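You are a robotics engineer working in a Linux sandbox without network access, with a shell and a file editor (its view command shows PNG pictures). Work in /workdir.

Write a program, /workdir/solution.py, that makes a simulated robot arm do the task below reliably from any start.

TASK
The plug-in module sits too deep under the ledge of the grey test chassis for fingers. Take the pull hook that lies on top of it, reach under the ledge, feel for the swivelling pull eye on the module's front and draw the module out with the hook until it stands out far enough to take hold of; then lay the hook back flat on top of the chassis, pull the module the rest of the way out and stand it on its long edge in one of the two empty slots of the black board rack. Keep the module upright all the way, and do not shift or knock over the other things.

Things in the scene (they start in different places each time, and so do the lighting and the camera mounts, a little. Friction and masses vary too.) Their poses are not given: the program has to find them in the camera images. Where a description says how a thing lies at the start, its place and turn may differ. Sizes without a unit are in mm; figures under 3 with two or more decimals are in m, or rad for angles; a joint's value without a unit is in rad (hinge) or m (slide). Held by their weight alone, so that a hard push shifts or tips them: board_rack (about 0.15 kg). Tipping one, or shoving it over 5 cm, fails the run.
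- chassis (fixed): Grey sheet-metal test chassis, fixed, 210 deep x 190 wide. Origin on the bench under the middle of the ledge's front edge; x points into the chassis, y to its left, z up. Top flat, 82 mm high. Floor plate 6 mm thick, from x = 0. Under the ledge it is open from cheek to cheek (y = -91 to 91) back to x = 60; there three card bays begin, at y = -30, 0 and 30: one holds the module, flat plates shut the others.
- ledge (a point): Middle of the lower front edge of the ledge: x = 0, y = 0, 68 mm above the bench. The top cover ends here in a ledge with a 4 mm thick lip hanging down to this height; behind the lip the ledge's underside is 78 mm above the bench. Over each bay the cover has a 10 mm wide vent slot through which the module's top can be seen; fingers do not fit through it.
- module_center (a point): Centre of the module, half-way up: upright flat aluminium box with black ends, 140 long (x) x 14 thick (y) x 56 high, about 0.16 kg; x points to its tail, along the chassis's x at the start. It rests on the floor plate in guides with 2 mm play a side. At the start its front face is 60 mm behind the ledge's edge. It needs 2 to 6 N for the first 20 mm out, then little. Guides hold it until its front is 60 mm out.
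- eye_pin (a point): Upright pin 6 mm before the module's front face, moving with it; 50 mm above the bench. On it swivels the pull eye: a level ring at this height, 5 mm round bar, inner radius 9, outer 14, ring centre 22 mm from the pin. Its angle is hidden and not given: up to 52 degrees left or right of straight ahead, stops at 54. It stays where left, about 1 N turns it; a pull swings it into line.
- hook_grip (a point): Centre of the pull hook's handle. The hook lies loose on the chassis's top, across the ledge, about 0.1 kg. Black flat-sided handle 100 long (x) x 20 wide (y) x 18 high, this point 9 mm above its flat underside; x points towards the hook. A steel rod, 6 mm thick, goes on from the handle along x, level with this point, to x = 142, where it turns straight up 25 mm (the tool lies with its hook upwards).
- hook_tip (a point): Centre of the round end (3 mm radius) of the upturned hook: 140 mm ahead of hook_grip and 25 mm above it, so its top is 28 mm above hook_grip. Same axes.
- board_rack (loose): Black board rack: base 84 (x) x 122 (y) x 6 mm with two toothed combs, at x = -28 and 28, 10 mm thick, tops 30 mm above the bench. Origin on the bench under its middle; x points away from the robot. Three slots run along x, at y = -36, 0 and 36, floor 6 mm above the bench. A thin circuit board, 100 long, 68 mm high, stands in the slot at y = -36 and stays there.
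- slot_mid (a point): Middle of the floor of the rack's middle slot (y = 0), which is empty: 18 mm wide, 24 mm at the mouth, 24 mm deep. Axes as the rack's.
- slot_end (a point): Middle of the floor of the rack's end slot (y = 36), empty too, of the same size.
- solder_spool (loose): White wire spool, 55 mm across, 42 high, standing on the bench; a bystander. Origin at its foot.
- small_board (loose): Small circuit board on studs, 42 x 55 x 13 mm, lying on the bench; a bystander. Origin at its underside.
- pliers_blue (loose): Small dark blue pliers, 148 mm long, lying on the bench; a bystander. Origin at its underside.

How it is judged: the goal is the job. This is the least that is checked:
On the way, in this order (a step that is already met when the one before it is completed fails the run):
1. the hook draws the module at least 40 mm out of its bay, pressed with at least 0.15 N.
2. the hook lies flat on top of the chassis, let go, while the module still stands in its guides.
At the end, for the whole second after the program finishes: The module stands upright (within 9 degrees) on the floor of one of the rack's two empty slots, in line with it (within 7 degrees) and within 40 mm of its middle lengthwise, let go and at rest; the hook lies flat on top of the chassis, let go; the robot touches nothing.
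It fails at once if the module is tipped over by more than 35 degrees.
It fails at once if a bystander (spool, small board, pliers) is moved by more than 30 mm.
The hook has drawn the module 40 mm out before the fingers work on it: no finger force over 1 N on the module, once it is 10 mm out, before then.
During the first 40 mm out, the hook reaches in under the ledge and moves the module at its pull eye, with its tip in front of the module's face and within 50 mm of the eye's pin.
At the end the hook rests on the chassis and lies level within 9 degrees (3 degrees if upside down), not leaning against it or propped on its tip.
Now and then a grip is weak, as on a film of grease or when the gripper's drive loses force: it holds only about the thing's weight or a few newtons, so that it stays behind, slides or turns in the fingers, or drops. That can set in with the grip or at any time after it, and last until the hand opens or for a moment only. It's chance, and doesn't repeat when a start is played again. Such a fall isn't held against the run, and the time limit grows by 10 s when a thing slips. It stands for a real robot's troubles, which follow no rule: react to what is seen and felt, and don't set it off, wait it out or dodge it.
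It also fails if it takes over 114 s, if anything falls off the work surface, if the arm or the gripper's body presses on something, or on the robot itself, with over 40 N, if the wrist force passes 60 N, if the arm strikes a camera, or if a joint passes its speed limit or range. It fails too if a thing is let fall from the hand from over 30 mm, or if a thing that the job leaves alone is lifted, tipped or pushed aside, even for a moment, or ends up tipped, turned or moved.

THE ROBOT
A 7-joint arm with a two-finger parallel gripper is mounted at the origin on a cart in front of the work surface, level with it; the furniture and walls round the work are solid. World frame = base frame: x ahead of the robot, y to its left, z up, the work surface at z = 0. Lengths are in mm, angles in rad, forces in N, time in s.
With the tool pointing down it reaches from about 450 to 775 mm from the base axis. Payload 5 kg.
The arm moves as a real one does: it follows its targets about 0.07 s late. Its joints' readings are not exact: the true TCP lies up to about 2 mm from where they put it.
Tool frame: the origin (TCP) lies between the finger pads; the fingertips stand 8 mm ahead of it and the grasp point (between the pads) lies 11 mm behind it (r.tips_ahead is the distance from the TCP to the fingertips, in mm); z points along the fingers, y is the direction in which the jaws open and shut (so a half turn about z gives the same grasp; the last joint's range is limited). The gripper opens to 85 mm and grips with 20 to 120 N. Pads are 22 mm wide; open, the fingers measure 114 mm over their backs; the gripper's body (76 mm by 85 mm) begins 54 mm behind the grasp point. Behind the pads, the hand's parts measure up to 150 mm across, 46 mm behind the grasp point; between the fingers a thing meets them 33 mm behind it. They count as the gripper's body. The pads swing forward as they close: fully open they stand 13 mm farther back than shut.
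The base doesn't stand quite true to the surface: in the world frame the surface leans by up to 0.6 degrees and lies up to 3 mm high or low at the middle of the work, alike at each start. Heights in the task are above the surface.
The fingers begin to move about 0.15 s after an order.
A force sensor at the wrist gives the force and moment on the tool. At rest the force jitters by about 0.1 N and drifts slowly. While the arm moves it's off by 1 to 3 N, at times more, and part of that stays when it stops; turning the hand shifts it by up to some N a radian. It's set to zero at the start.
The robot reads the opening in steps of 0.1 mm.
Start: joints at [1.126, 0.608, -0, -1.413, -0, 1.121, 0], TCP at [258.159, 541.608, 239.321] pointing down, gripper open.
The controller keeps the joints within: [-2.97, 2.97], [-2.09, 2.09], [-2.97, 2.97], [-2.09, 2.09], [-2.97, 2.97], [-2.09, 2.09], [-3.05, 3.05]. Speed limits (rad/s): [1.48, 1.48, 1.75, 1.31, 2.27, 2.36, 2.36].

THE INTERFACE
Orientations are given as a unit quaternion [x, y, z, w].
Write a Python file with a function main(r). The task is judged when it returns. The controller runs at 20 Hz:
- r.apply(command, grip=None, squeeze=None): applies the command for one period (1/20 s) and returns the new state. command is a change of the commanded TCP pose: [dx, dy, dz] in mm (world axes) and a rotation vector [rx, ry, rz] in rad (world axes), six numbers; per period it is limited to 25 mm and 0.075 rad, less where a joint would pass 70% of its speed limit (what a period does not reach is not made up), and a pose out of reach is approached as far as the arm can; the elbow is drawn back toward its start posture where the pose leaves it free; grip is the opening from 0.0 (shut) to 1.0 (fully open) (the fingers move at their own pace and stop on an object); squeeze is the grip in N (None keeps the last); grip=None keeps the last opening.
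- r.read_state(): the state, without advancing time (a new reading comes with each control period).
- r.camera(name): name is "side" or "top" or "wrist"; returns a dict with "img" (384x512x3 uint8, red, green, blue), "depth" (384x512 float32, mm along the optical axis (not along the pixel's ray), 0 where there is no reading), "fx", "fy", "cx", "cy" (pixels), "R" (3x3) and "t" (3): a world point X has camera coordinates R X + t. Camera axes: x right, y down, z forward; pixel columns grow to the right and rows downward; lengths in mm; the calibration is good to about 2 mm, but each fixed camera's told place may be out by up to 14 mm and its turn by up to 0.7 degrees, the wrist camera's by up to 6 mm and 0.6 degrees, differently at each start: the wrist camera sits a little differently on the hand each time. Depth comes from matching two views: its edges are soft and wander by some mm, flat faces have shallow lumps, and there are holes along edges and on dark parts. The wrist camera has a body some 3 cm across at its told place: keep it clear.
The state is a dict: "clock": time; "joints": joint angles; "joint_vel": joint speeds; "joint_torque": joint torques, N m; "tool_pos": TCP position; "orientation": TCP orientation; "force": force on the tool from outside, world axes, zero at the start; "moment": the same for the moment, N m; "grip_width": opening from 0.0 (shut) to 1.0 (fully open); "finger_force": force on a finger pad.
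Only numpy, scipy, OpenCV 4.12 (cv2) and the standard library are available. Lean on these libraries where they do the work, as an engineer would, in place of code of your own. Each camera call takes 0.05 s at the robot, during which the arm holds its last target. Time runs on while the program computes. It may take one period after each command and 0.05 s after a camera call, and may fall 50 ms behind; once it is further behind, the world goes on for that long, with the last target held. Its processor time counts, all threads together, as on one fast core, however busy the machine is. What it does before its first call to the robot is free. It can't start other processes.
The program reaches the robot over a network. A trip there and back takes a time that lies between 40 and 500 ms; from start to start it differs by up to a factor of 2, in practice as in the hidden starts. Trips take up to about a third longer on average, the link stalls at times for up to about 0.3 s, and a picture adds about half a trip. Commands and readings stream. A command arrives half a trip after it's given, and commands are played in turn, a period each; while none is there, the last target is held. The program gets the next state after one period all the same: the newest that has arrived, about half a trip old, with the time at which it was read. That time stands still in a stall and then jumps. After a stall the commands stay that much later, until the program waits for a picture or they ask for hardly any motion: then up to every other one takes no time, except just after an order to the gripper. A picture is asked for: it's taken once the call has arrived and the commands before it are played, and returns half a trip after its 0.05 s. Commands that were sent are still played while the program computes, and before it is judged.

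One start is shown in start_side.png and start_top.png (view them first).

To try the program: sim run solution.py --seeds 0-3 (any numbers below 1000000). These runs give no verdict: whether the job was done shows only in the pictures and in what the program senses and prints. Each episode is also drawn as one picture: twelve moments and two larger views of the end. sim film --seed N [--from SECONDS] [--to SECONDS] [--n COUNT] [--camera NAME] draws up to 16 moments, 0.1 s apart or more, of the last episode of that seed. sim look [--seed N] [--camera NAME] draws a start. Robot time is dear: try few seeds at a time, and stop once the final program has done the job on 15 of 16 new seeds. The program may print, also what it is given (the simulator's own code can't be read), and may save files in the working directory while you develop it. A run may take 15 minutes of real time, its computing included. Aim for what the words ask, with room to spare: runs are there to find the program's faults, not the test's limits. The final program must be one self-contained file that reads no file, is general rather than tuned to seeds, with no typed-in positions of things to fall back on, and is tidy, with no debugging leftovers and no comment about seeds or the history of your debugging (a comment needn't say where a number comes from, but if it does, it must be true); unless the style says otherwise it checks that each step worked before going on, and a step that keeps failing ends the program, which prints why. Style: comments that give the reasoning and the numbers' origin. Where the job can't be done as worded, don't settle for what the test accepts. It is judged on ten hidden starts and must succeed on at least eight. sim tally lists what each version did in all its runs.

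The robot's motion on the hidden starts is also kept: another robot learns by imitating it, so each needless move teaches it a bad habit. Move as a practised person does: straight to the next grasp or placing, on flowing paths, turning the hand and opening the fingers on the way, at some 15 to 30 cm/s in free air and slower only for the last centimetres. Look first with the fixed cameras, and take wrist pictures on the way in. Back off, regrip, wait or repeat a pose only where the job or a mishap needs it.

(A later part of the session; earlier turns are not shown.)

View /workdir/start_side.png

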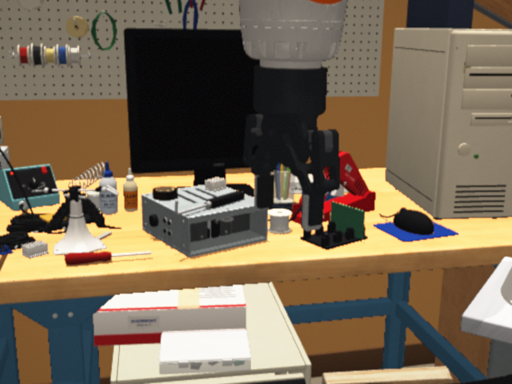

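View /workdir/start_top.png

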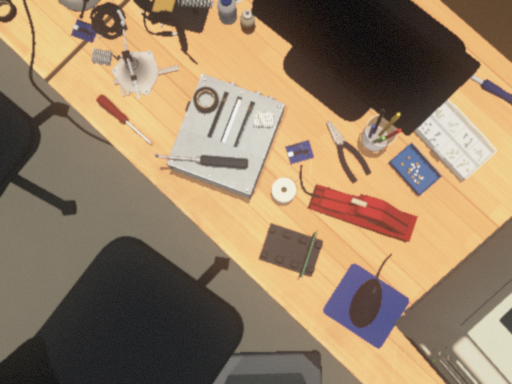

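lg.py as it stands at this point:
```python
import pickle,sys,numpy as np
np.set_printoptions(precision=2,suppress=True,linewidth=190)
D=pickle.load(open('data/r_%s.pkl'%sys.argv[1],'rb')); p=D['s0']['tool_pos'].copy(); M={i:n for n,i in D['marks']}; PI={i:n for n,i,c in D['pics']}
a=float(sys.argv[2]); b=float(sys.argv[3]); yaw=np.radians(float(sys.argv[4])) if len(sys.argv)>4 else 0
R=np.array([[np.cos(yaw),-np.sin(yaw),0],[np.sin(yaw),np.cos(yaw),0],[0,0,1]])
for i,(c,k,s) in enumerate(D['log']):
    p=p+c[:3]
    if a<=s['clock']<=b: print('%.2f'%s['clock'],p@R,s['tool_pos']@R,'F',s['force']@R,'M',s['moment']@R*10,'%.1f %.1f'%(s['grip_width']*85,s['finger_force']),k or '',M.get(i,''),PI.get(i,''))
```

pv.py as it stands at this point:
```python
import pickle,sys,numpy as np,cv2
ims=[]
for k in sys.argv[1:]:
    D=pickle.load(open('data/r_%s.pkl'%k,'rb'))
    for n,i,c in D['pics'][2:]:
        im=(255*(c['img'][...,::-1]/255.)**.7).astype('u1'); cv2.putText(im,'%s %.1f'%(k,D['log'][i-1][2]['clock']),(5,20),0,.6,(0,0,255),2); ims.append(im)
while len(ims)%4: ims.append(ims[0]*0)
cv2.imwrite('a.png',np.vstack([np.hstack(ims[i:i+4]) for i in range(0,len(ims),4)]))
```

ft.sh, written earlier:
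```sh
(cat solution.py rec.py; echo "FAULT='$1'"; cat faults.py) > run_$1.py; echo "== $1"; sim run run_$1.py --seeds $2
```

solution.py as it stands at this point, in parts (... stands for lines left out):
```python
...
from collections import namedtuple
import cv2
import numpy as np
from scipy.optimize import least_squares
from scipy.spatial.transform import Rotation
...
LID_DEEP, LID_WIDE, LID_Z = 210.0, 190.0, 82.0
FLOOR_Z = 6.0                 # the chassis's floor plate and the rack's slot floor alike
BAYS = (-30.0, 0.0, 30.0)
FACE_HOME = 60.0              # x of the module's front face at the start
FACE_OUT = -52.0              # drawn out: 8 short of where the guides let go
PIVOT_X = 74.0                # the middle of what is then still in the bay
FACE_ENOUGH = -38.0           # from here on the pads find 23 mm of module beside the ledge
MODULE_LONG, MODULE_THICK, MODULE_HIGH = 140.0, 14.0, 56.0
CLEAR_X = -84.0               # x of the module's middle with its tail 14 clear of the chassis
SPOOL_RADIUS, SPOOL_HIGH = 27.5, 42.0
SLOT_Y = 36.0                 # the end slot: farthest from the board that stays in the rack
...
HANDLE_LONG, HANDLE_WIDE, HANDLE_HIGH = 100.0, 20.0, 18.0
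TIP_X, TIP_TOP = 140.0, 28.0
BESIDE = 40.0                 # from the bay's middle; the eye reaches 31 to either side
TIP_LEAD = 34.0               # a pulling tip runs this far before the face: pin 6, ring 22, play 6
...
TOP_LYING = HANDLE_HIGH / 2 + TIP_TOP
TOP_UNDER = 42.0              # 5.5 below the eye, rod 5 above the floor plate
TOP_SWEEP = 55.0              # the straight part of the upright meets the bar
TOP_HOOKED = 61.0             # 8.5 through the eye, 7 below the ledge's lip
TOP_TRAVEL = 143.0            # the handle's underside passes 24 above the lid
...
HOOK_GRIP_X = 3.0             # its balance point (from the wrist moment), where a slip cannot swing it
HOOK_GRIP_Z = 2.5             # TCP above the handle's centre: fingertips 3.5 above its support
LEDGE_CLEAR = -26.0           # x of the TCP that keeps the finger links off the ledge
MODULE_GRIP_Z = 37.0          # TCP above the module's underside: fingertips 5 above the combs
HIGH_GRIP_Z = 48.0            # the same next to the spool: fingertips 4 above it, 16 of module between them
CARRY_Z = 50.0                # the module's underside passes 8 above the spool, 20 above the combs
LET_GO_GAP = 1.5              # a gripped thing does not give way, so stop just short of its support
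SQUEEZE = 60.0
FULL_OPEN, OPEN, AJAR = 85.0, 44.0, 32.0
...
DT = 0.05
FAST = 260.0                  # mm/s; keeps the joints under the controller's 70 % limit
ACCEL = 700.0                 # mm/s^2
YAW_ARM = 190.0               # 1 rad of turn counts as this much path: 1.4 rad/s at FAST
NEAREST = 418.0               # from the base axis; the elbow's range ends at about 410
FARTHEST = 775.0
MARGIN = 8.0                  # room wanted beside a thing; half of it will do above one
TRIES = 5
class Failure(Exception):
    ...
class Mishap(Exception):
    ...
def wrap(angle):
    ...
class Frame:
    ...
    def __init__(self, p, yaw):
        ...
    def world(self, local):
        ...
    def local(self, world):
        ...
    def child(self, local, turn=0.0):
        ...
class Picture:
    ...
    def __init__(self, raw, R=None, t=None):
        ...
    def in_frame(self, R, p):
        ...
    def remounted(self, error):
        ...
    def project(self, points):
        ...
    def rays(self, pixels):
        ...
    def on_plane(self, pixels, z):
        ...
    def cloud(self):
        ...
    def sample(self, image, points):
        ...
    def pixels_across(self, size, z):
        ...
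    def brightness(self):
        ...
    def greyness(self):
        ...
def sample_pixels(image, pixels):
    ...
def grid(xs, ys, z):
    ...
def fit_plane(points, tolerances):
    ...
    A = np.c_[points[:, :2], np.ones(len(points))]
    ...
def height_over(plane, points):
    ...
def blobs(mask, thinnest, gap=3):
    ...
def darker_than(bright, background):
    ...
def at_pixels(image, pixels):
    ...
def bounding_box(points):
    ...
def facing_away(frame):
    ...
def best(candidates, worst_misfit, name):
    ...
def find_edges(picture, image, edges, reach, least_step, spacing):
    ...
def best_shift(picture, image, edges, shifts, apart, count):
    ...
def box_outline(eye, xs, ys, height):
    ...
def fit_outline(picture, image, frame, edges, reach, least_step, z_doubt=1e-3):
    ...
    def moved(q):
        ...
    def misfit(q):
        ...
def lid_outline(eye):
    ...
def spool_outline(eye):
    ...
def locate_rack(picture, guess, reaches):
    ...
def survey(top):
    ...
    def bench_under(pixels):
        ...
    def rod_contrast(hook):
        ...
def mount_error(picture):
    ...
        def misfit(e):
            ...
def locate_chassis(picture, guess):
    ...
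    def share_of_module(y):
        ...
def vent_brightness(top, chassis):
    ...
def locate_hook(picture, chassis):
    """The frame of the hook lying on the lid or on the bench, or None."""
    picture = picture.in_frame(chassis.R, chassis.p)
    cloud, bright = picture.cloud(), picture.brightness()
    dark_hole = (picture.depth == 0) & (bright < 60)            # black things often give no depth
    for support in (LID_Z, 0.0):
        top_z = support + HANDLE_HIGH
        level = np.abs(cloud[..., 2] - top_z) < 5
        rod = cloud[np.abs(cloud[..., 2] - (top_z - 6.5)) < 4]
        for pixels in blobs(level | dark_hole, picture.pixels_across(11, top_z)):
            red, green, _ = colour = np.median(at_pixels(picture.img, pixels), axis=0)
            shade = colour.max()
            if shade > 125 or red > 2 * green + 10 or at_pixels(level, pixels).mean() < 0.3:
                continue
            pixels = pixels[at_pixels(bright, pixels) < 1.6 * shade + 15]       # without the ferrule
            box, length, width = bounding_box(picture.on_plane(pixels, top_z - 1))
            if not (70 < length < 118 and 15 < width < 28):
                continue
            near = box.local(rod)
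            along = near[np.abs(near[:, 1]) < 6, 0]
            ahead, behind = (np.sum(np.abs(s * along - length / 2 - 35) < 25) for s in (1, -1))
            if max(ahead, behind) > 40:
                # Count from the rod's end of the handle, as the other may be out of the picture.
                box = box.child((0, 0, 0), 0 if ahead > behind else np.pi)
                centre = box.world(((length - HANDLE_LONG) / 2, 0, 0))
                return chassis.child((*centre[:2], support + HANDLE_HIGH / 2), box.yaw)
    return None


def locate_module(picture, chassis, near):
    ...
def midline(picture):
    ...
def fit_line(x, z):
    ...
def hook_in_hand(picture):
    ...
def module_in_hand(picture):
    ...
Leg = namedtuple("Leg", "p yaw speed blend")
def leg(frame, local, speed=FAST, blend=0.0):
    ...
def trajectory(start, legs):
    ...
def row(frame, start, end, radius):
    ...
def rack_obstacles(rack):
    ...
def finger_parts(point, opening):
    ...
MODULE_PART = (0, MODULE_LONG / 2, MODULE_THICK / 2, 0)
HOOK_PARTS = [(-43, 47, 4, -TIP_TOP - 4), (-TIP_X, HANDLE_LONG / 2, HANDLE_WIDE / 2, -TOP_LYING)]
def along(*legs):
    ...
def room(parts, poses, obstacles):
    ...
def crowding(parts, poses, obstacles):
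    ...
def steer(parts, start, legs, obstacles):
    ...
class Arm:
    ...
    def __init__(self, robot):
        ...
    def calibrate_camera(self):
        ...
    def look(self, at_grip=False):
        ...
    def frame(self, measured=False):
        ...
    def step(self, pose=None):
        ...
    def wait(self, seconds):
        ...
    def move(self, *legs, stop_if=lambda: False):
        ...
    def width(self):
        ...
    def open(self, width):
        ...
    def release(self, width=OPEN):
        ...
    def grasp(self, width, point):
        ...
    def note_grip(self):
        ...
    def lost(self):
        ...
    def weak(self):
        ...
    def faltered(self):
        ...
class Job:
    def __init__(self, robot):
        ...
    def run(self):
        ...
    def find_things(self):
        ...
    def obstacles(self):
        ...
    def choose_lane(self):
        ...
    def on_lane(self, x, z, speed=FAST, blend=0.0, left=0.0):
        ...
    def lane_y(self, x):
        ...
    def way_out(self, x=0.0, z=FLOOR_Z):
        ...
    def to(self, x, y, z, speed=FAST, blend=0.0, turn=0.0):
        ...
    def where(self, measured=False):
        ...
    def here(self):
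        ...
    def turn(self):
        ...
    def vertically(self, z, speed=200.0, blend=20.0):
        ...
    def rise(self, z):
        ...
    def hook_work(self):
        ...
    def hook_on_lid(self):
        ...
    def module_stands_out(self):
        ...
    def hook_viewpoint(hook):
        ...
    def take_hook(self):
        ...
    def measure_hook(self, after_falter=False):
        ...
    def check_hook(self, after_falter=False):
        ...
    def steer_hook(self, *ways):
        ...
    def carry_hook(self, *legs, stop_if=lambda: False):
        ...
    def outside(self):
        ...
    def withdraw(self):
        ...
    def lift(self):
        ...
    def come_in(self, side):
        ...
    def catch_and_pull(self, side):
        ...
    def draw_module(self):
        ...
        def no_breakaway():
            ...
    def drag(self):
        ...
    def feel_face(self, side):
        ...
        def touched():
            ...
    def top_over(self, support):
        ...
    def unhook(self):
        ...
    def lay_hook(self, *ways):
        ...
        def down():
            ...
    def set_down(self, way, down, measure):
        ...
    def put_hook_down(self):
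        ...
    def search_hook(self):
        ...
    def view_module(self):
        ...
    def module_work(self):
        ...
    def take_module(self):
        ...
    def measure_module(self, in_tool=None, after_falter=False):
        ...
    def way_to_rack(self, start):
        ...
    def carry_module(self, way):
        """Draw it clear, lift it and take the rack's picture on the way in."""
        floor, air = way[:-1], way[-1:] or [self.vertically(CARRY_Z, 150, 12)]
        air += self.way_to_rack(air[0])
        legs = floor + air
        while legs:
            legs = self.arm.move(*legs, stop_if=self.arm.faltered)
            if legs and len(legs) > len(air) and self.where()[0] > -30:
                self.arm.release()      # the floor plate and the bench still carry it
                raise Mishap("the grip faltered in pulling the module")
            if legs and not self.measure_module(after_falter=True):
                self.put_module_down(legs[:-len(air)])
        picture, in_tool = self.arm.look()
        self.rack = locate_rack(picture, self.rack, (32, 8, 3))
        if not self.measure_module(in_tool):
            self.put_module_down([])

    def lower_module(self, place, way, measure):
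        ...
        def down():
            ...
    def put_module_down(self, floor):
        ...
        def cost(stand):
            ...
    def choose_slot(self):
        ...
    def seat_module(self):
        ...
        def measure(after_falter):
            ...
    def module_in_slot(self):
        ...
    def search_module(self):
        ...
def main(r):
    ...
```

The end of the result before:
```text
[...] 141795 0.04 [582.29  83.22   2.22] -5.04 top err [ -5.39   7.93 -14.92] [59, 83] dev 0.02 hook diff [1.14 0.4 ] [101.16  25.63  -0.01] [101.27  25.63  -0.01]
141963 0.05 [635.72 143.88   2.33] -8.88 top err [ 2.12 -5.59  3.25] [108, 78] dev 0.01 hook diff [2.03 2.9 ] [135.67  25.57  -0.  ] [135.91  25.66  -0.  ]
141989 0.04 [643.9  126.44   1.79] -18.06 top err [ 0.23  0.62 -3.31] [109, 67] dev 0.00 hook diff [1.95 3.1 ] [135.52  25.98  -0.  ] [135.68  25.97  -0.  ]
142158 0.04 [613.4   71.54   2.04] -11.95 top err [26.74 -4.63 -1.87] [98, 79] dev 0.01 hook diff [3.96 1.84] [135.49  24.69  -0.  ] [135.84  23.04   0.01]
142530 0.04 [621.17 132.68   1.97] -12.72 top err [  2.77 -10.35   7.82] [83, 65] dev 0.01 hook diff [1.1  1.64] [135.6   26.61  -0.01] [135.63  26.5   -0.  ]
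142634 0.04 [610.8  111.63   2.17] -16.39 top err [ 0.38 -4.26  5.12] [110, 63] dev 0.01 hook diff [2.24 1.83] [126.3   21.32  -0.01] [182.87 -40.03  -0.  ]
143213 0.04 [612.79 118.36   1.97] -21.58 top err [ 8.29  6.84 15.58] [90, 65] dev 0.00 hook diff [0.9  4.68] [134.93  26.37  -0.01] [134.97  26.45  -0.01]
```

```bash
cd /workdir && cat > t17.py <<'E'
# spool: top-camera place against every wrist picture that shows it (also tells whether it moved)
import pickle,sys,numpy as np,solution as S
from scipy.spatial.transform import Rotation
np.set_printoptions(precision=1,suppress=True,linewidth=200)
for k in sys.argv[1:]:
    D=pickle.load(open('data/r_%s.pkl'%k,'rb')); w=[c for n,i,c in D['pics'] if n=='wrist']; s=D['s0']
    e=S.mount_error(S.Picture(w[0]).in_frame(Rotation.from_quat(s['orientation']).as_matrix(),s['tool_pos']))
    rough,h,r,b=S.survey(S.Picture(D['pics'][0][2])); c,_=S.locate_chassis(S.Picture(w[1]).remounted(e),rough)
    if not (b[:,3]>0).any(): continue
    L=rough.local(b[b[:,3]>0][0,:3]); out=[]
    for i,raw in enumerate(w[1:]):
        p=S.Picture(raw).remounted(e); sp=c.child((L[0],L[1],0))
        try:
            for reach in (20,6,3): sp,n=S.fit_outline(p,p.greyness(),sp,S.spool_outline(sp.local(p.eye)),reach,.06)
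            if n>=16: out.append((i+1,n,c.local(sp.p)[:2]-L[:2]))
        except Exception as x: pass
    print(k,L[:2],out)
E
python3 t17.py 142158 141795 138746 139324 142530; cat solution.py rec.py > run.py; sim run run.py --seeds 309,220,209
```

```text
142158 [-59.   -0.8] [(1, 36, array([ 0.1, -1.1])), (4, 27, array([0.6, 1.4]))]
141795 [-62.8 -42.8] [(1, 24, array([ 0.4, -0.8])), (4, 25, array([0.4, 0.5])), (6, 25, array([-0.8,  1.9]))]
138746 [  38.  -195.4] [(1, 18, array([ 0.5, -0.7]))]
139324 [  10.2 -167.8] []
142530 [  -1.6 -155.9] []
seed 309: ran (26.89 s, 0.06 s of it while the program computed)
  peaks (forces smoothed over 0.04 s; joint_speed as a share of its limit): {'wrist_N': 7.14, 'joint_speed': 0.52}
  printed:
    done: the module stands in the rack and the hook lies on the chassis
    log 142158 bay 30.0 rack@0.6=(504.4 -78.8 -2.1 | -23.26); chassis@3.9=((613.5 71.3 1.9 | -11.88), array([0.31, 0.2 , 0.96])); hook@3.9=(651.1 42.6 92.9 | 69.99); hook_in_hand@8.3=[135.56  25.19  -0.  ]; hook_in_hand@12.9=[135.71  25.13  -0.  ]; hook@19.1=(655.3 48.3 92.9 | 78.35); module@19.1=(635.3 104.0 7.9 | -15.58); rack@23.2=(480.4 -66.6 1.9 | -22.46); module_in_hand@23.2=[47.82  0.01]; module@25.5=(495.6 -32.5 6.7 | -22.63); END [ 1.06 37.25  4.74] -0.2
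seed 220: ran (27.81 s, 0.07 s of it while the program computed)
  peaks (forces smoothed over 0.04 s; joint_speed as a share of its limit): {'wrist_N': 6.48, 'joint_speed': 0.49}
  printed:
    done: the module stands in the rack and the hook lies on the chassis
    log 142206 bay -30.0 rack@0.8=(489.8 -35.5 -1.5 | -28.09); chassis@4.2=((638.4 54.6 1.7 | -6.46), array([0.51, 0.28, 0.16])); hook@4.2=(683.9 33.3 92.7 | 73.55); hook_in_hand@8.7=[129.41  26.4   -0.01]; hook_in_hand@13.7=[129.31  26.42  -0.01]; hook@20.1=(678.4 5.4 92.7 | 83.90); module@20.1=(651.9 21.2 7.8 | -4.16); rack@24.0=(487.1 -39.4 1.7 | -26.64); module_in_hand@24.0=[47.94 -0.  ]; module@26.4=(502.9 -8.8 7.7 | -26.06); END [ 0.37 34.43  6.01] 0.6
seed 209: ran (25.01 s, 0.06 s of it while the program computed)
  peaks (forces smoothed over 0.04 s; joint_speed as a share of its limit): {'wrist_N': 7.16, 'joint_speed': 0.52}
  printed:
    done: the module stands in the rack and the hook lies on the chassis
    log 139067 bay 0.0 rack@0.6=(498.4 -52.5 -0.7 | -28.12); chassis@3.7=((624.8 107.1 1.8 | -22.95), array([0.33, 0.88, 0.  ])); hook@3.7=(647.2 66.9 92.8 | 66.00); hook_in_hand@7.8=[135.7   26.26  -0.  ]; hook_in_hand@12.2=[135.69  26.34  -0.  ]; hook@17.8=(655.4 62.1 92.8 | 67.93); module@17.8=(639.4 98.6 8.5 | -21.83); rack@21.3=(500.0 -37.0 1.8 | -27.00); module_in_hand@21.3=[36.14  0.01]; module@23.6=(514.4 -4.4 7.5 | -26.84); END [-1.95 35.65  5.74] 0.2
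seed 209 drawn, picture: /workdir/pics/film_100_209.png
seed 220 drawn, picture: /workdir/pics/film_100_220.png
seed 309 drawn, picture: /workdir/pics/film_100_309.png
3 run
```

```bash
cd /workdir && sim tally | tail -4; python3 t17.py 142158 142206; python3 lg.py 142158 19.5 22.3 -11.9 | awk 'NR%2' | cut -c1-150; python3 pv.py 142158 142206 139067
```

View /workdir/a.png

```text
version 24, cap_top.py: 24 runs, on seeds 200-223; peak wrist force 0 N, highest fall 0 mm, largest shift of a thing to be left alone 0 mm
version 25, run.py: 2 runs, on seeds 219,309; peak wrist force 60 N, highest fall 1 mm, largest shift of a thing to be left alone 0 mm
version 26, run.py: 3 runs, on seeds 209,220,309; peak wrist force 7 N, highest fall 1 mm, largest shift of a thing to be left alone 0 mm
The program as it stands hasn't run.
142158 [-59.   -0.8] [(1, 36, array([-0.1, -0.9])), (4, 27, array([0.3, 0.9])), (5, 25, array([-1. ,  2.7]))]
142206 [-83.2  31.6] [(1, 34, array([-0.7, -1.7])), (2, 16, array([-0.8,  2.8])), (4, 23, array([-2. ,  0.2])), (5, 25, array([-0.4,  1.3])), (6, 18, array([-1.3,  2.9]))]
19.54 [559.82 233.29  89.61] [559.76 227.27 129.93] F [-0.07  0.01  1.55] M [-0.1   0.19  0.09] 44.0 0.0   
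19.64 [559.82 233.29  74.64] [559.84 229.51 120.29] F [ 0.94 -0.13  0.46] M [-0.03  0.08 -0.03] 44.0 0.0   
19.73 [559.82 233.29  63.29] [559.94 232.02 107.95] F [-0.45  1.76  1.15] M [ 0.36  0.02 -0.08] 44.0 0.0   
19.84 [559.82 233.29  56.77] [559.84 233.33  87.34] F [ 1.21  1.44 -0.2 ] M [ 0.21 -0.05  0.01] 44.0 0.0   
19.94 [559.82 233.29  55.94] [559.7  233.26  72.95] F [-0.03  1.42  0.75] M [0.07 0.03 0.02] 44.0 0.0 {'grip': 0.0, 'squeeze': 60.0}  
20.04 [559.82 233.29  55.94] [559.73 233.25  62.2 ] F [-0.35  0.45 -1.45] M [ 0.09 -0.11 -0.08] 44.0 0.0   
20.14 [559.82 233.29  55.94] [559.63 233.22  56.54] F [ 0.14  0.38 -1.5 ] M [ 0.03 -0.01  0.06] 44.0 0.0   
20.24 [559.82 233.29  55.94] [559.74 233.25  55.83] F [ 0.06  0.46 -0.29] M [ 0.   -0.01 -0.1 ] 44.0 0.0   
20.34 [559.82 233.29  55.94] [559.81 233.28  55.92] F [ 0.19  0.38 -0.15] M [ 0.06 -0.01  0.01] 34.6 0.0   
20.44 [559.82 233.29  55.94] [559.82 233.28  55.94] F [ 0.06  0.33 -0.08] M [-0.    0.02 -0.07] 19.6 0.0   
20.54 [559.82 233.29  55.94] [559.87 233.28  56.  ] F [-0.12 -0.44  2.27] M [-1.43 -0.1  -0.1 ] 12.3 61.5   
20.64 [558.95 233.35  55.96] [559.88 233.27  56.01] F [ 0.04 -0.05  2.18] M [-1.2  -0.11 -0.22] 12.3 61.5  carry_module 
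20.74 [552.01 233.83  56.08] [559.88 233.27  56.01] F [ 0.1  -0.01  2.19] M [-1.13 -0.16 -0.12] 12.3 61.5   
20.84 [539.53 234.7   56.3 ] [559.88 233.27  56.01] F [ 0.08 -0.16  2.13] M [-1.33 -0.2  -0.18] 12.3 61.5   
20.94 [526.6  235.64  56.53] [558.45 233.4   56.  ] F [2.71 0.21 0.82] M [-0.09 -2.3   0.01] 12.3 61.2   
21.03 [513.3  239.59  56.7 ] [552.04 233.76  56.07] F [ 2.35 -0.06 -1.22] M [-0.11 -1.72  0.02] 12.3 61.1   
21.14 [499.07 246.82  56.83] [538.77 234.71  56.24] F [ 0.49  1.11 -1.51] M [0.09 0.41 0.04] 12.3 61.0   
21.24 [484.85 254.05  56.95] [525.77 235.85  56.45] F [ 0.65  0.05 -2.17] M [-0.2   0.82  0.  ] 12.3 60.9   
21.33 [471.85 260.66  57.06] [513.55 239.49  56.63] F [ 1.14 -0.   -2.68] M [-0.54  0.59 -0.03] 12.3 60.9   
21.44 [464.71 264.47  58.31] [498.15 247.2   56.77] F [ 0.67 -0.1  -2.38] M [ 0.2   0.79 -0.03] 12.3 60.9   
21.54 [462.69 266.51  65.01] [483.92 254.48  56.89] F [-0.07  0.19 -2.55] M [ 0.17  0.78 -0.04] 12.3 60.9   
21.63 [461.9  268.96  78.68] [472.25 260.44  57.  ] F [-1.57  0.83 -2.84] M [0.63 1.89 0.04] 12.3 60.9   
21.74 [461.07 270.39  91.52] [464.36 264.58  58.7 ] F [-1.62  0.49 -3.57] M [0.35 1.66 0.02] 12.3 60.9   
21.84 [460.2  266.35  98.05] [462.34 266.62  65.84] F [-0.14  0.56 -3.43] M [ 0.01  1.02 -0.1 ] 12.3 60.9   
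21.93 [459.05 255.73  99.94] [461.73 268.77  78.07] F [ 1.85  0.55 -2.45] M [0.2  0.65 0.03] 12.3 60.9   
22.03 [457.45 238.88  99.94] [461.13 270.18  90.92] F [ 0.42  1.14 -0.23] M [1.05 0.65 0.08] 12.3 60.9   
22.14 [455.77 221.22  99.94] [460.13 265.76  98.12] F [ 0.04  1.61 -1.69] M [1.03 0.74 0.02] 12.3 60.9   
22.24 [454.1  203.56  99.94] [458.93 254.7   99.91] F [ 0.91  2.08 -1.75] M [1.18 0.72 0.09] 12.3 60.9
```

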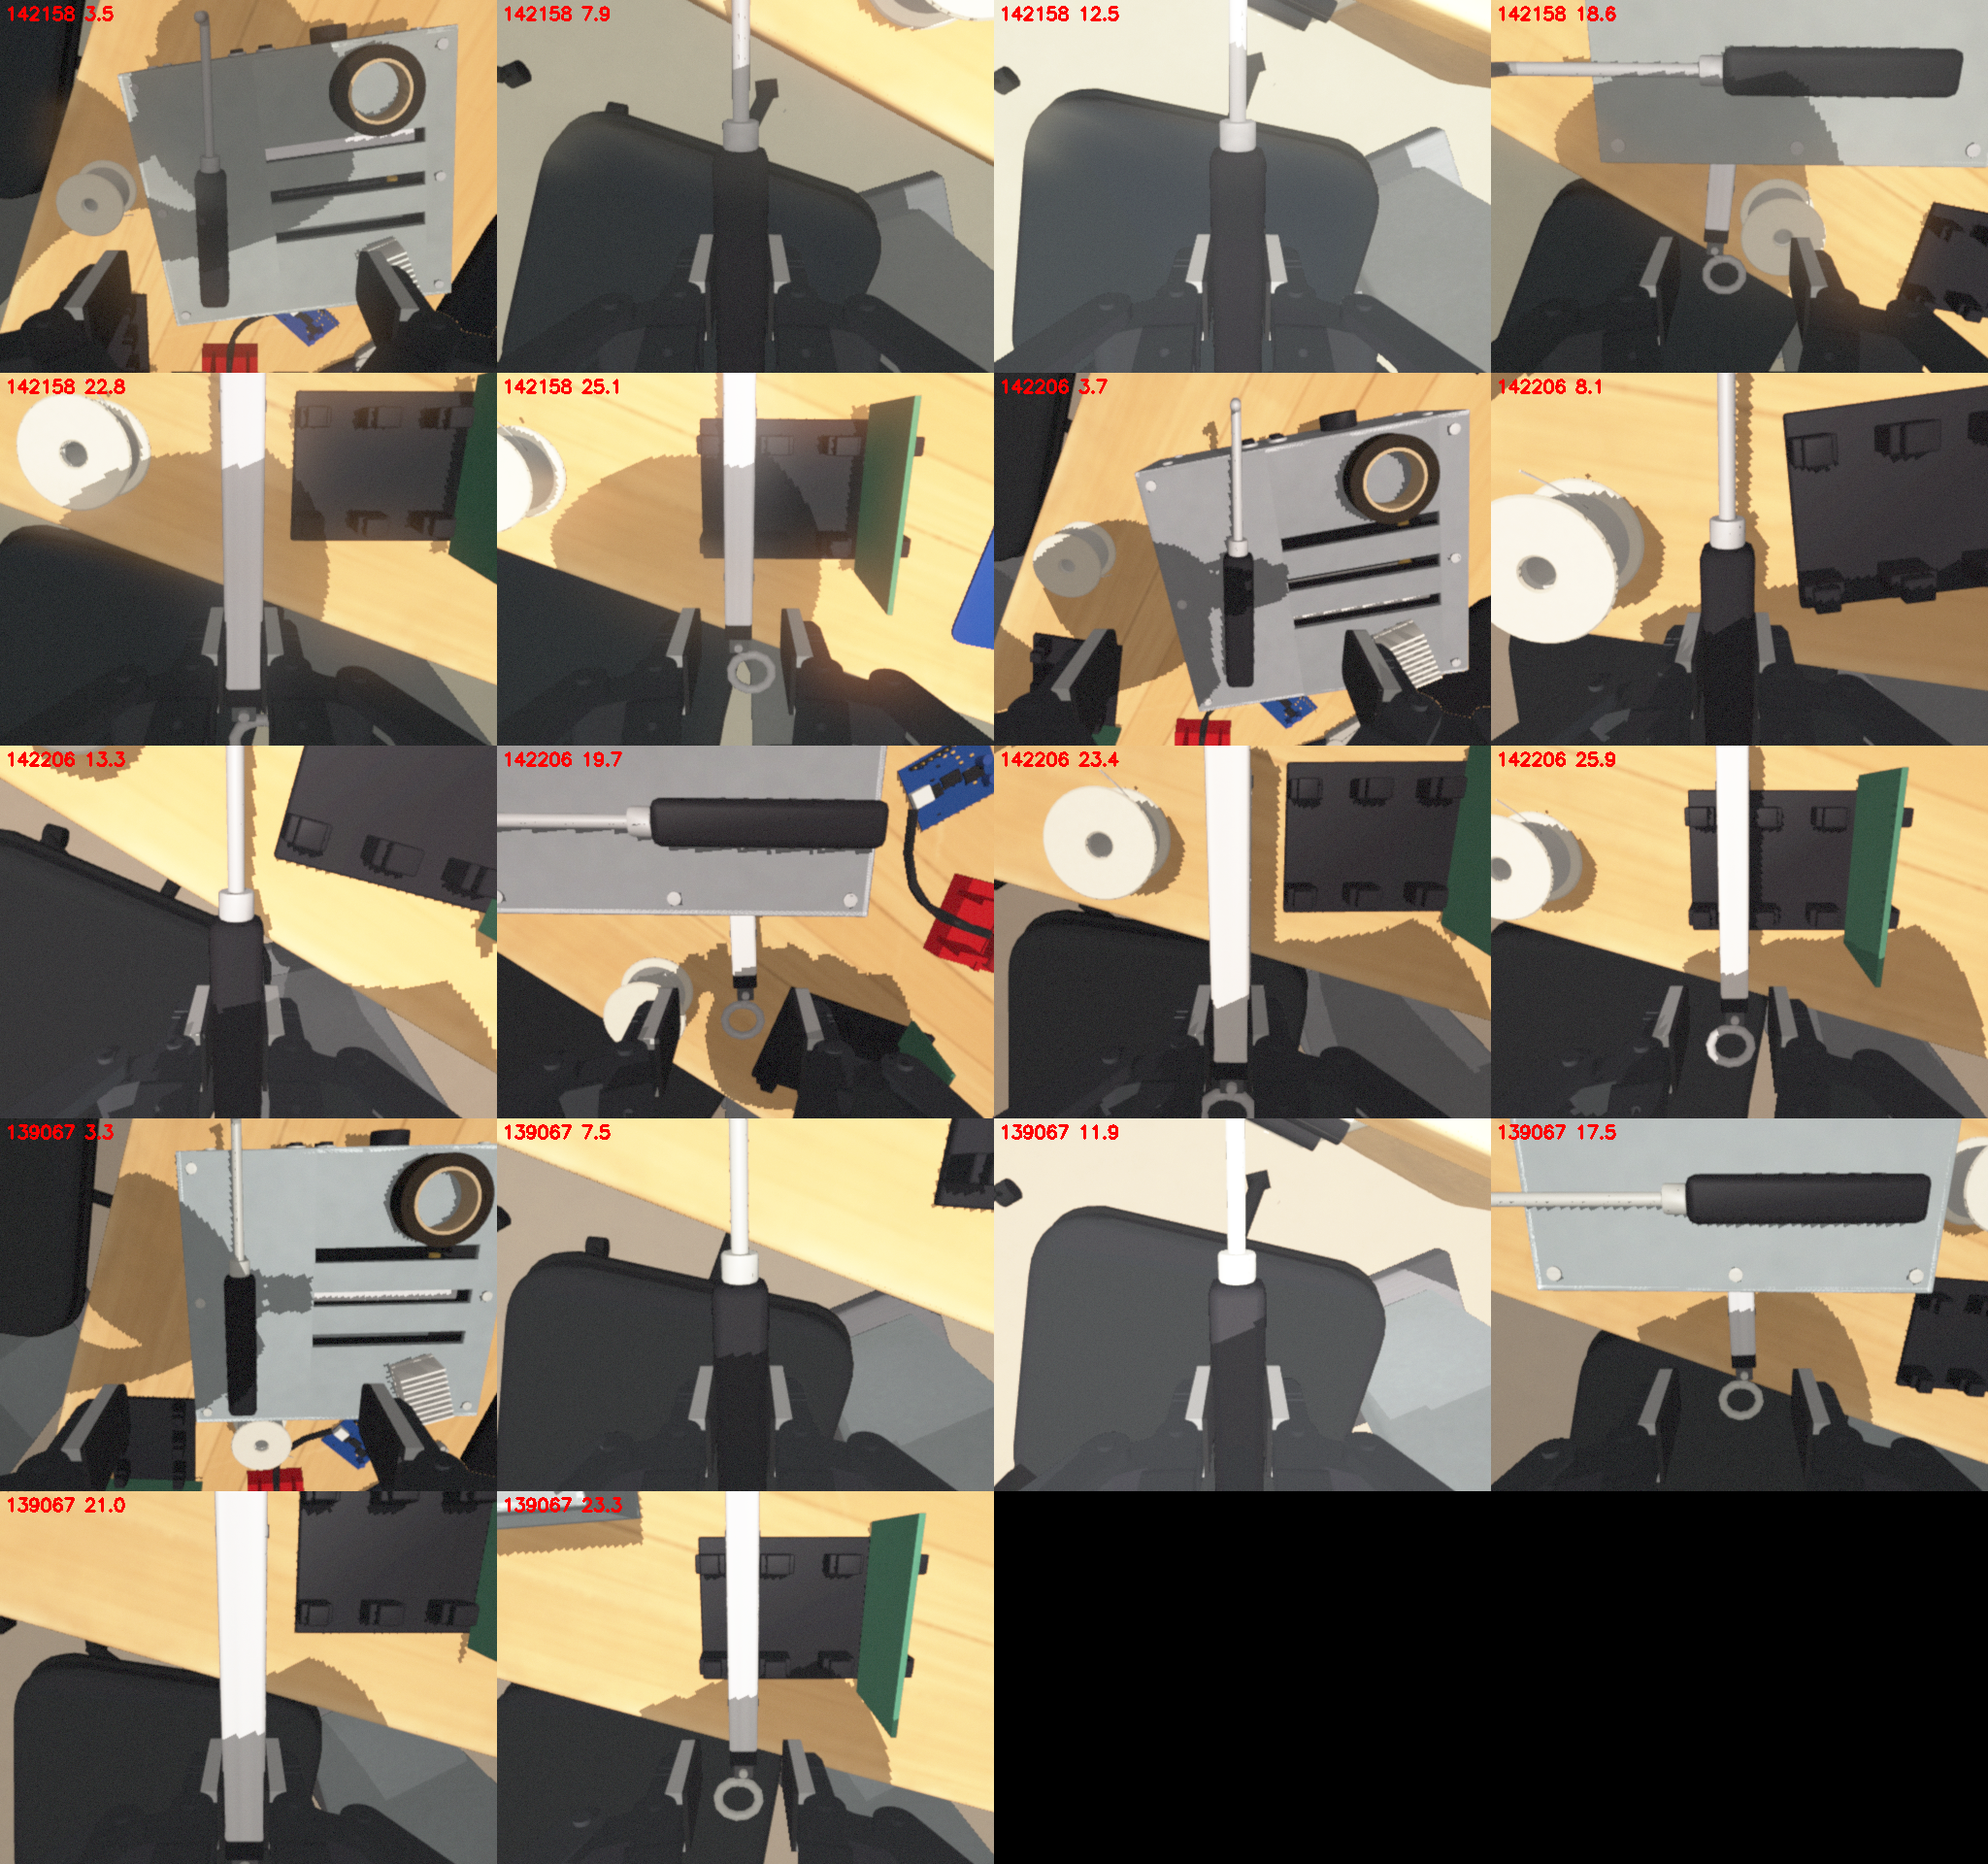

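```bash
cd /workdir && sed -i 's/locate_rack(picture, self.rack, (32, 8, 3))/locate_rack(picture, self.rack, (16, 6, 3))/; s/if shade > 125 or/if shade > 150 or/' solution.py && (bash ft.sh hookweak 100; bash ft.sh modweak 365; bash ft.sh unhook 343; bash ft.sh modweak 213) 2>&1 | grep -v "drawn\|^1 run"; sim tally | tail -5
```

```text
== hookweak
seed 100: ran (41.87 s, 0.07 s of it while the program computed)
  peaks (forces smoothed over 0.04 s; joint_speed as a share of its limit): {'wrist_N': 12.99, 'joint_speed': 0.51}
  printed:
    mishap while drawing the module with the hook: the hook slipped in the fingers
    mishap while standing the module in the rack: the module slipped in the fingers
    done: the module stands in the rack and the hook lies on the chassis
    log 141247 bay -30.0 rack@0.8=(486.2 -101.0 -1.1 | -25.90); chassis@4.0=((598.8 126.2 1.8 | -22.44), array([0.76, 0.13, 0.  ])); hook@4.0=(634.3 79.8 92.8 | 83.46); hook_in_hand@8.6=[135.55  26.12  -0.  ]; hook_in_hand@9.9=[135.65  26.16  -0.01]; hook@13.2=(495.1 60.8 10.8 | 10.58); module@13.2=None; hook_in_hand@17.3=[135.62  24.82   0.01]; hook_in_hand@21.8=[135.61  24.78   0.01]; hook@27.6=(623.7 67.4 92.8 | 67.99); module@27.6=(601.9 93.4 8.1 | -25.84); module_in_hand@31.8=[38.68  0.13]; module@34.8=(480.3 49.8 1.6 | -22.88); rack@38.0=(492.8 -80.6 1.8 | -24.93); module_in_hand@38.0=[36.65  0.01]; module@40.4=(506.2 -48.2 6.7 | -24.99); END [-1.43 35.05  4.92] -0.1
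== modweak
seed 365: ran (37.62 s, 0.06 s of it while the program computed)
  peaks (forces smoothed over 0.04 s; joint_speed as a share of its limit): {'wrist_N': 6.75, 'joint_speed': 0.51}
  printed:
    mishap while drawing the module with the hook: the hook slipped in the fingers
    mishap while standing the module in the rack: the module slipped in the fingers
    done: the module stands in the rack and the hook lies on the chassis
    log 142973 bay -30.0 rack@0.6=(523.4 -42.0 -0.2 | -39.99); chassis@3.9=((648.9 94.0 1.9 | -19.45), array([0.61, 0.35, 0.11])); hook@3.9=(685.3 57.3 92.9 | 76.87); hook_in_hand@7.1=[134.66  26.16  -0.01]; hook@9.9=(677.1 38.6 92.9 | 70.95); module@9.9=None; hook_in_hand@14.2=[134.97  25.71  -0.  ]; hook_in_hand@18.7=[134.64  25.77  -0.01]; hook@24.3=(677.2 37.2 92.9 | 69.94); module@24.3=(654.7 61.0 7.7 | -21.73); module_in_hand@27.6=[37.    0.01]; module@30.1=(568.6 57.5 1.6 | -18.85); rack@33.8=(514.2 -35.5 1.9 | -38.87); module_in_hand@33.8=[35.47  0.05]; module@36.2=(518.2 6.5 7.3 | -38.97); END [-23.27  35.17   5.42] -0.1
== unhook
seed 343: ran (46.94 s, 0.07 s of it while the program computed)
  peaks (forces smoothed over 0.04 s; joint_speed as a share of its limit): {'wrist_N': 6.56, 'joint_speed': 0.53}
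  printed:
    mishap while drawing the module with the hook: the module does not stand out far enough
    mishap while standing the module in the rack: the grip faltered in pulling the module
    done: the module stands in the rack and the hook lies on the chassis
    log 141650 bay 30.0 rack@0.5=(448.1 -21.4 -2.9 | -47.80); chassis@3.6=((649.0 120.4 2.8 | -21.36), array([0.29, 0.11, 0.99])); hook@3.6=(666.7 65.8 93.8 | 75.06); hook_in_hand@7.8=[134.77  25.2   -0.  ]; hook_in_hand@12.2=[134.84  25.22  -0.  ]; hook@17.7=(686.4 90.5 93.8 | 67.92); module@17.7=None; hook_in_hand@23.2=[136.12  25.48  -0.  ]; hook_in_hand@30.6=[136.28  25.47  -0.  ]; hook@36.2=(686.5 90.3 93.8 | 68.99); module@36.2=(673.3 138.8 8.8 | -19.05); module@39.3=(664.1 146.0 6.1 | -21.09); rack@43.1=(471.4 -25.2 2.8 | -46.84); module_in_hand@43.1=[39.06 -0.07]; module@45.5=(490.2 6.4 7.6 | -48.41); END [-10.24  35.32   4.78] -1.6
== modweak
seed 213: ran (31.32 s, 0.06 s of it while the program computed)
  peaks (forces smoothed over 0.04 s; joint_speed as a share of its limit): {'wrist_N': 13.39, 'joint_speed': 0.52}
  printed:
    mishap while standing the module in the rack: the module slipped in the fingers
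    done: the module stands in the rack and the hook lies on the chassis
    log 141131 bay 30.0 rack@0.6=(460.9 -77.5 1.5 | -41.81); chassis@3.8=((645.8 74.3 2.0 | -15.93), array([0.3 , 0.36, 0.88])); hook@3.8=(693.3 47.9 93.0 | 87.10); hook_in_hand@8.3=[134.55  26.12  -0.01]; hook_in_hand@12.9=[134.29  26.15  -0.01]; hook@18.8=(686.2 48.3 93.0 | 73.89); module@18.8=(672.1 99.9 8.1 | -20.64); module_in_hand@21.8=[49.91  0.11]; module@24.0=(581.1 138.8 2.5 | -15.97); rack@27.6=(468.6 -84.7 2.0 | -41.40); module_in_hand@27.6=[48.08  0.  ]; module@29.9=(496.5 -61.8 6.8 | -41.27); END [ 5.81 35.55  4.88] 0.1
version 26, run.py: 3 runs, on seeds 209,220,309; peak wrist force 7 N, highest fall 1 mm, largest shift of a thing to be left alone 0 mm
version 27, run_hookweak.py: 1 runs, on seeds 100; peak wrist force 13 N, highest fall 0 mm, largest shift of a thing to be left alone 0 mm
version 28, run_modweak.py: 2 runs, on seeds 213,365; peak wrist force 13 N, highest fall 2 mm, largest shift of a thing to be left alone 3 mm
version 29, run_unhook.py: 1 runs, on seeds 343; peak wrist force 7 N, highest fall 1 mm, largest shift of a thing to be left alone 0 mm
The program as it stands hasn't run.
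```

```bash
cd /workdir && python3 - <<'E'
import pickle,numpy as np
for k in (141247,142973,141650,141131):
    D=pickle.load(open('data/r_%d.pkl'%k,'rb')); M={i:n for n,i in D['marks']}; print(k); last=None
    for i,(c,kk,s) in enumerate(D['log']):
        f,w=s['finger_force'],s['grip_width']*85
        if i in M: print('   >',M[i],'%.1f'%s['clock'],end=';')
        if last and w<21 and last[1]<21 and abs(f-last[0])>2.5: print('\n %.2f f %.1f->%.1f w %.1f->%.1f |F| %.1f'%(s['clock'],last[0],f,last[1],w,np.linalg.norm(s['force'])),end='')
        last=(f,w)
    F=np.array([np.linalg.norm(l[2]['force']) for l in D['log']]); print('\n peak',F.max().round(1),D['log'][F.argmax()][2]['clock'])
E
python3 t17.py 141131 142973; python3 pv.py 141131 142973
```

View /workdir/a.png

```text
141247
   > take_hook 4.1;   > draw_module 5.6;
 9.19 f 60.5->12.0 w 18.2->18.2 |F| 1.5   > put_hook_down 9.9;
 11.47 f 12.0->60.5 w 18.2->18.2 |F| 1.2   > search_hook 11.7;   > take_hook 13.3;
 15.01 f 46.1->58.9 w 18.7->18.4 |F| 10.9   > draw_module 15.1;   > lay_hook 21.8;   > view_module 25.3;
 25.51 f 58.7->0.0 w 18.4->20.8 |F| 0.5   > take_module 27.6;
 29.08 f 1.1->61.7 w 14.7->12.9 |F| 2.7   > carry_module 29.2;
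 31.07 f 60.2->45.5 w 12.9->13.2 |F| 2.0
 31.14 f 45.5->66.0 w 13.2->12.8 |F| 2.5   > put_module_down 31.8;   > search_module 33.5;
 33.67 f 67.7->0.0 w 12.8->19.9 |F| 0.8   > take_module 34.8;
 36.40 f 0.0->58.3 w 15.9->12.9 |F| 6.5   > carry_module 36.5;   > seat_module 38.0;
 39.58 f 58.4->0.0 w 12.9->17.6 |F| 1.0
 peak 37.5 14.9583
142973
   > take_hook 4.0;
 5.40 f 0.7->61.8 w 20.8->18.2 |F| 5.3   > draw_module 5.5;
 6.55 f 60.9->23.4 w 18.2->19.3 |F| 3.3
 6.59 f 23.4->18.0 w 19.3->19.4 |F| 2.5   > lay_hook 7.2;   > search_hook 8.8;   > take_hook 9.9;
 11.30 f 6.7->61.8 w 19.6->18.2 |F| 5.4   > draw_module 11.4;   > lay_hook 18.7;   > view_module 22.2;   > take_module 24.4;
 25.70 f 0.0->61.6 w 17.1->12.9 |F| 4.0   > carry_module 25.8;
 27.03 f 60.9->12.0 w 12.9->12.9 |F| 3.4   > put_module_down 27.7;
 28.66 f 12.0->60.9 w 12.9->12.9 |F| 2.9   > search_module 28.9;
 29.00 f 60.9->0.6 w 12.9->14.2 |F| 1.1   > take_module 30.1;
 31.73 f 0.0->60.8 w 18.4->12.9 |F| 19.7   > carry_module 31.8;   > seat_module 33.9;
 35.39 f 58.4->0.0 w 12.9->15.4 |F| 0.3
 peak 19.7 31.725
141650
   > take_hook 3.6;
 5.03 f 0.7->60.8 w 20.8->18.2 |F| 2.2   > draw_module 5.1;   > lay_hook 12.2;   > view_module 15.7;
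 15.72 f 60.6->41.9 w 18.2->18.8 |F| 1.2   > take_hook 17.8;
 20.29 f 0.8->61.4 w 20.8->18.2 |F| 2.5   > draw_module 20.4;   > feel_face 23.3;   > lay_hook 30.6;   > view_module 34.1;
 34.14 f 60.9->13.4 w 18.2->19.7 |F| 1.2   > take_module 36.2;
 37.51 f 0.4->62.0 w 19.6->12.9 |F| 4.2   > carry_module 37.6;
 37.75 f 61.7->36.7 w 12.9->13.3 |F| 0.5
 37.81 f 36.7->30.2 w 13.3->13.3 |F| 1.4   > search_module 38.2;
 38.26 f 29.0->0.0 w 13.5->14.8 |F| 0.5   > take_module 39.4;
 40.73 f 0.0->17.6 w 20.8->13.5 |F| 6.7
 40.77 f 17.6->60.8 w 13.5->12.8 |F| 3.4   > carry_module 40.9;   > seat_module 43.2;
 44.75 f 59.9->0.0 w 12.8->15.3 |F| 0.2
 peak 6.7 40.725
141131
   > take_hook 3.9;
 5.37 f 6.1->61.8 w 19.6->18.2 |F| 5.0   > draw_module 5.5;   > lay_hook 12.9;   > view_module 16.7;   > take_module 18.9;
 20.17 f 0.0->61.1 w 17.1->12.3 |F| 3.7   > carry_module 20.3;
 21.27 f 60.3->56.1 w 12.3->12.5 |F| 4.4
 21.82 f 54.9->61.0 w 12.5->12.2 |F| 2.0   > put_module_down 21.9;   > search_module 22.9;
 22.98 f 62.2->0.0 w 12.2->15.7 |F| 0.1   > take_module 24.0;
 25.49 f 1.4->60.6 w 17.1->12.5 |F| 12.3   > carry_module 25.6;   > seat_module 27.7;
 29.15 f 58.6->0.0 w 12.5->14.8 |F| 0.2
 peak 15.4 25.35
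141131 [-66.6  -7.6] [(1, 34, array([ 0.2, -0.8])), (4, 26, array([ 0.7, -0.2])), (5, 25, array([1.1, 1.7])), (6, 27, array([1.2, 1.2])), (7, 22, array([-3.7, -0.3]))]
142973 [  22.5 -154.5] [(3, 19, array([-0.2,  2. ])), (6, 19, array([-0.2,  1.2]))]
```

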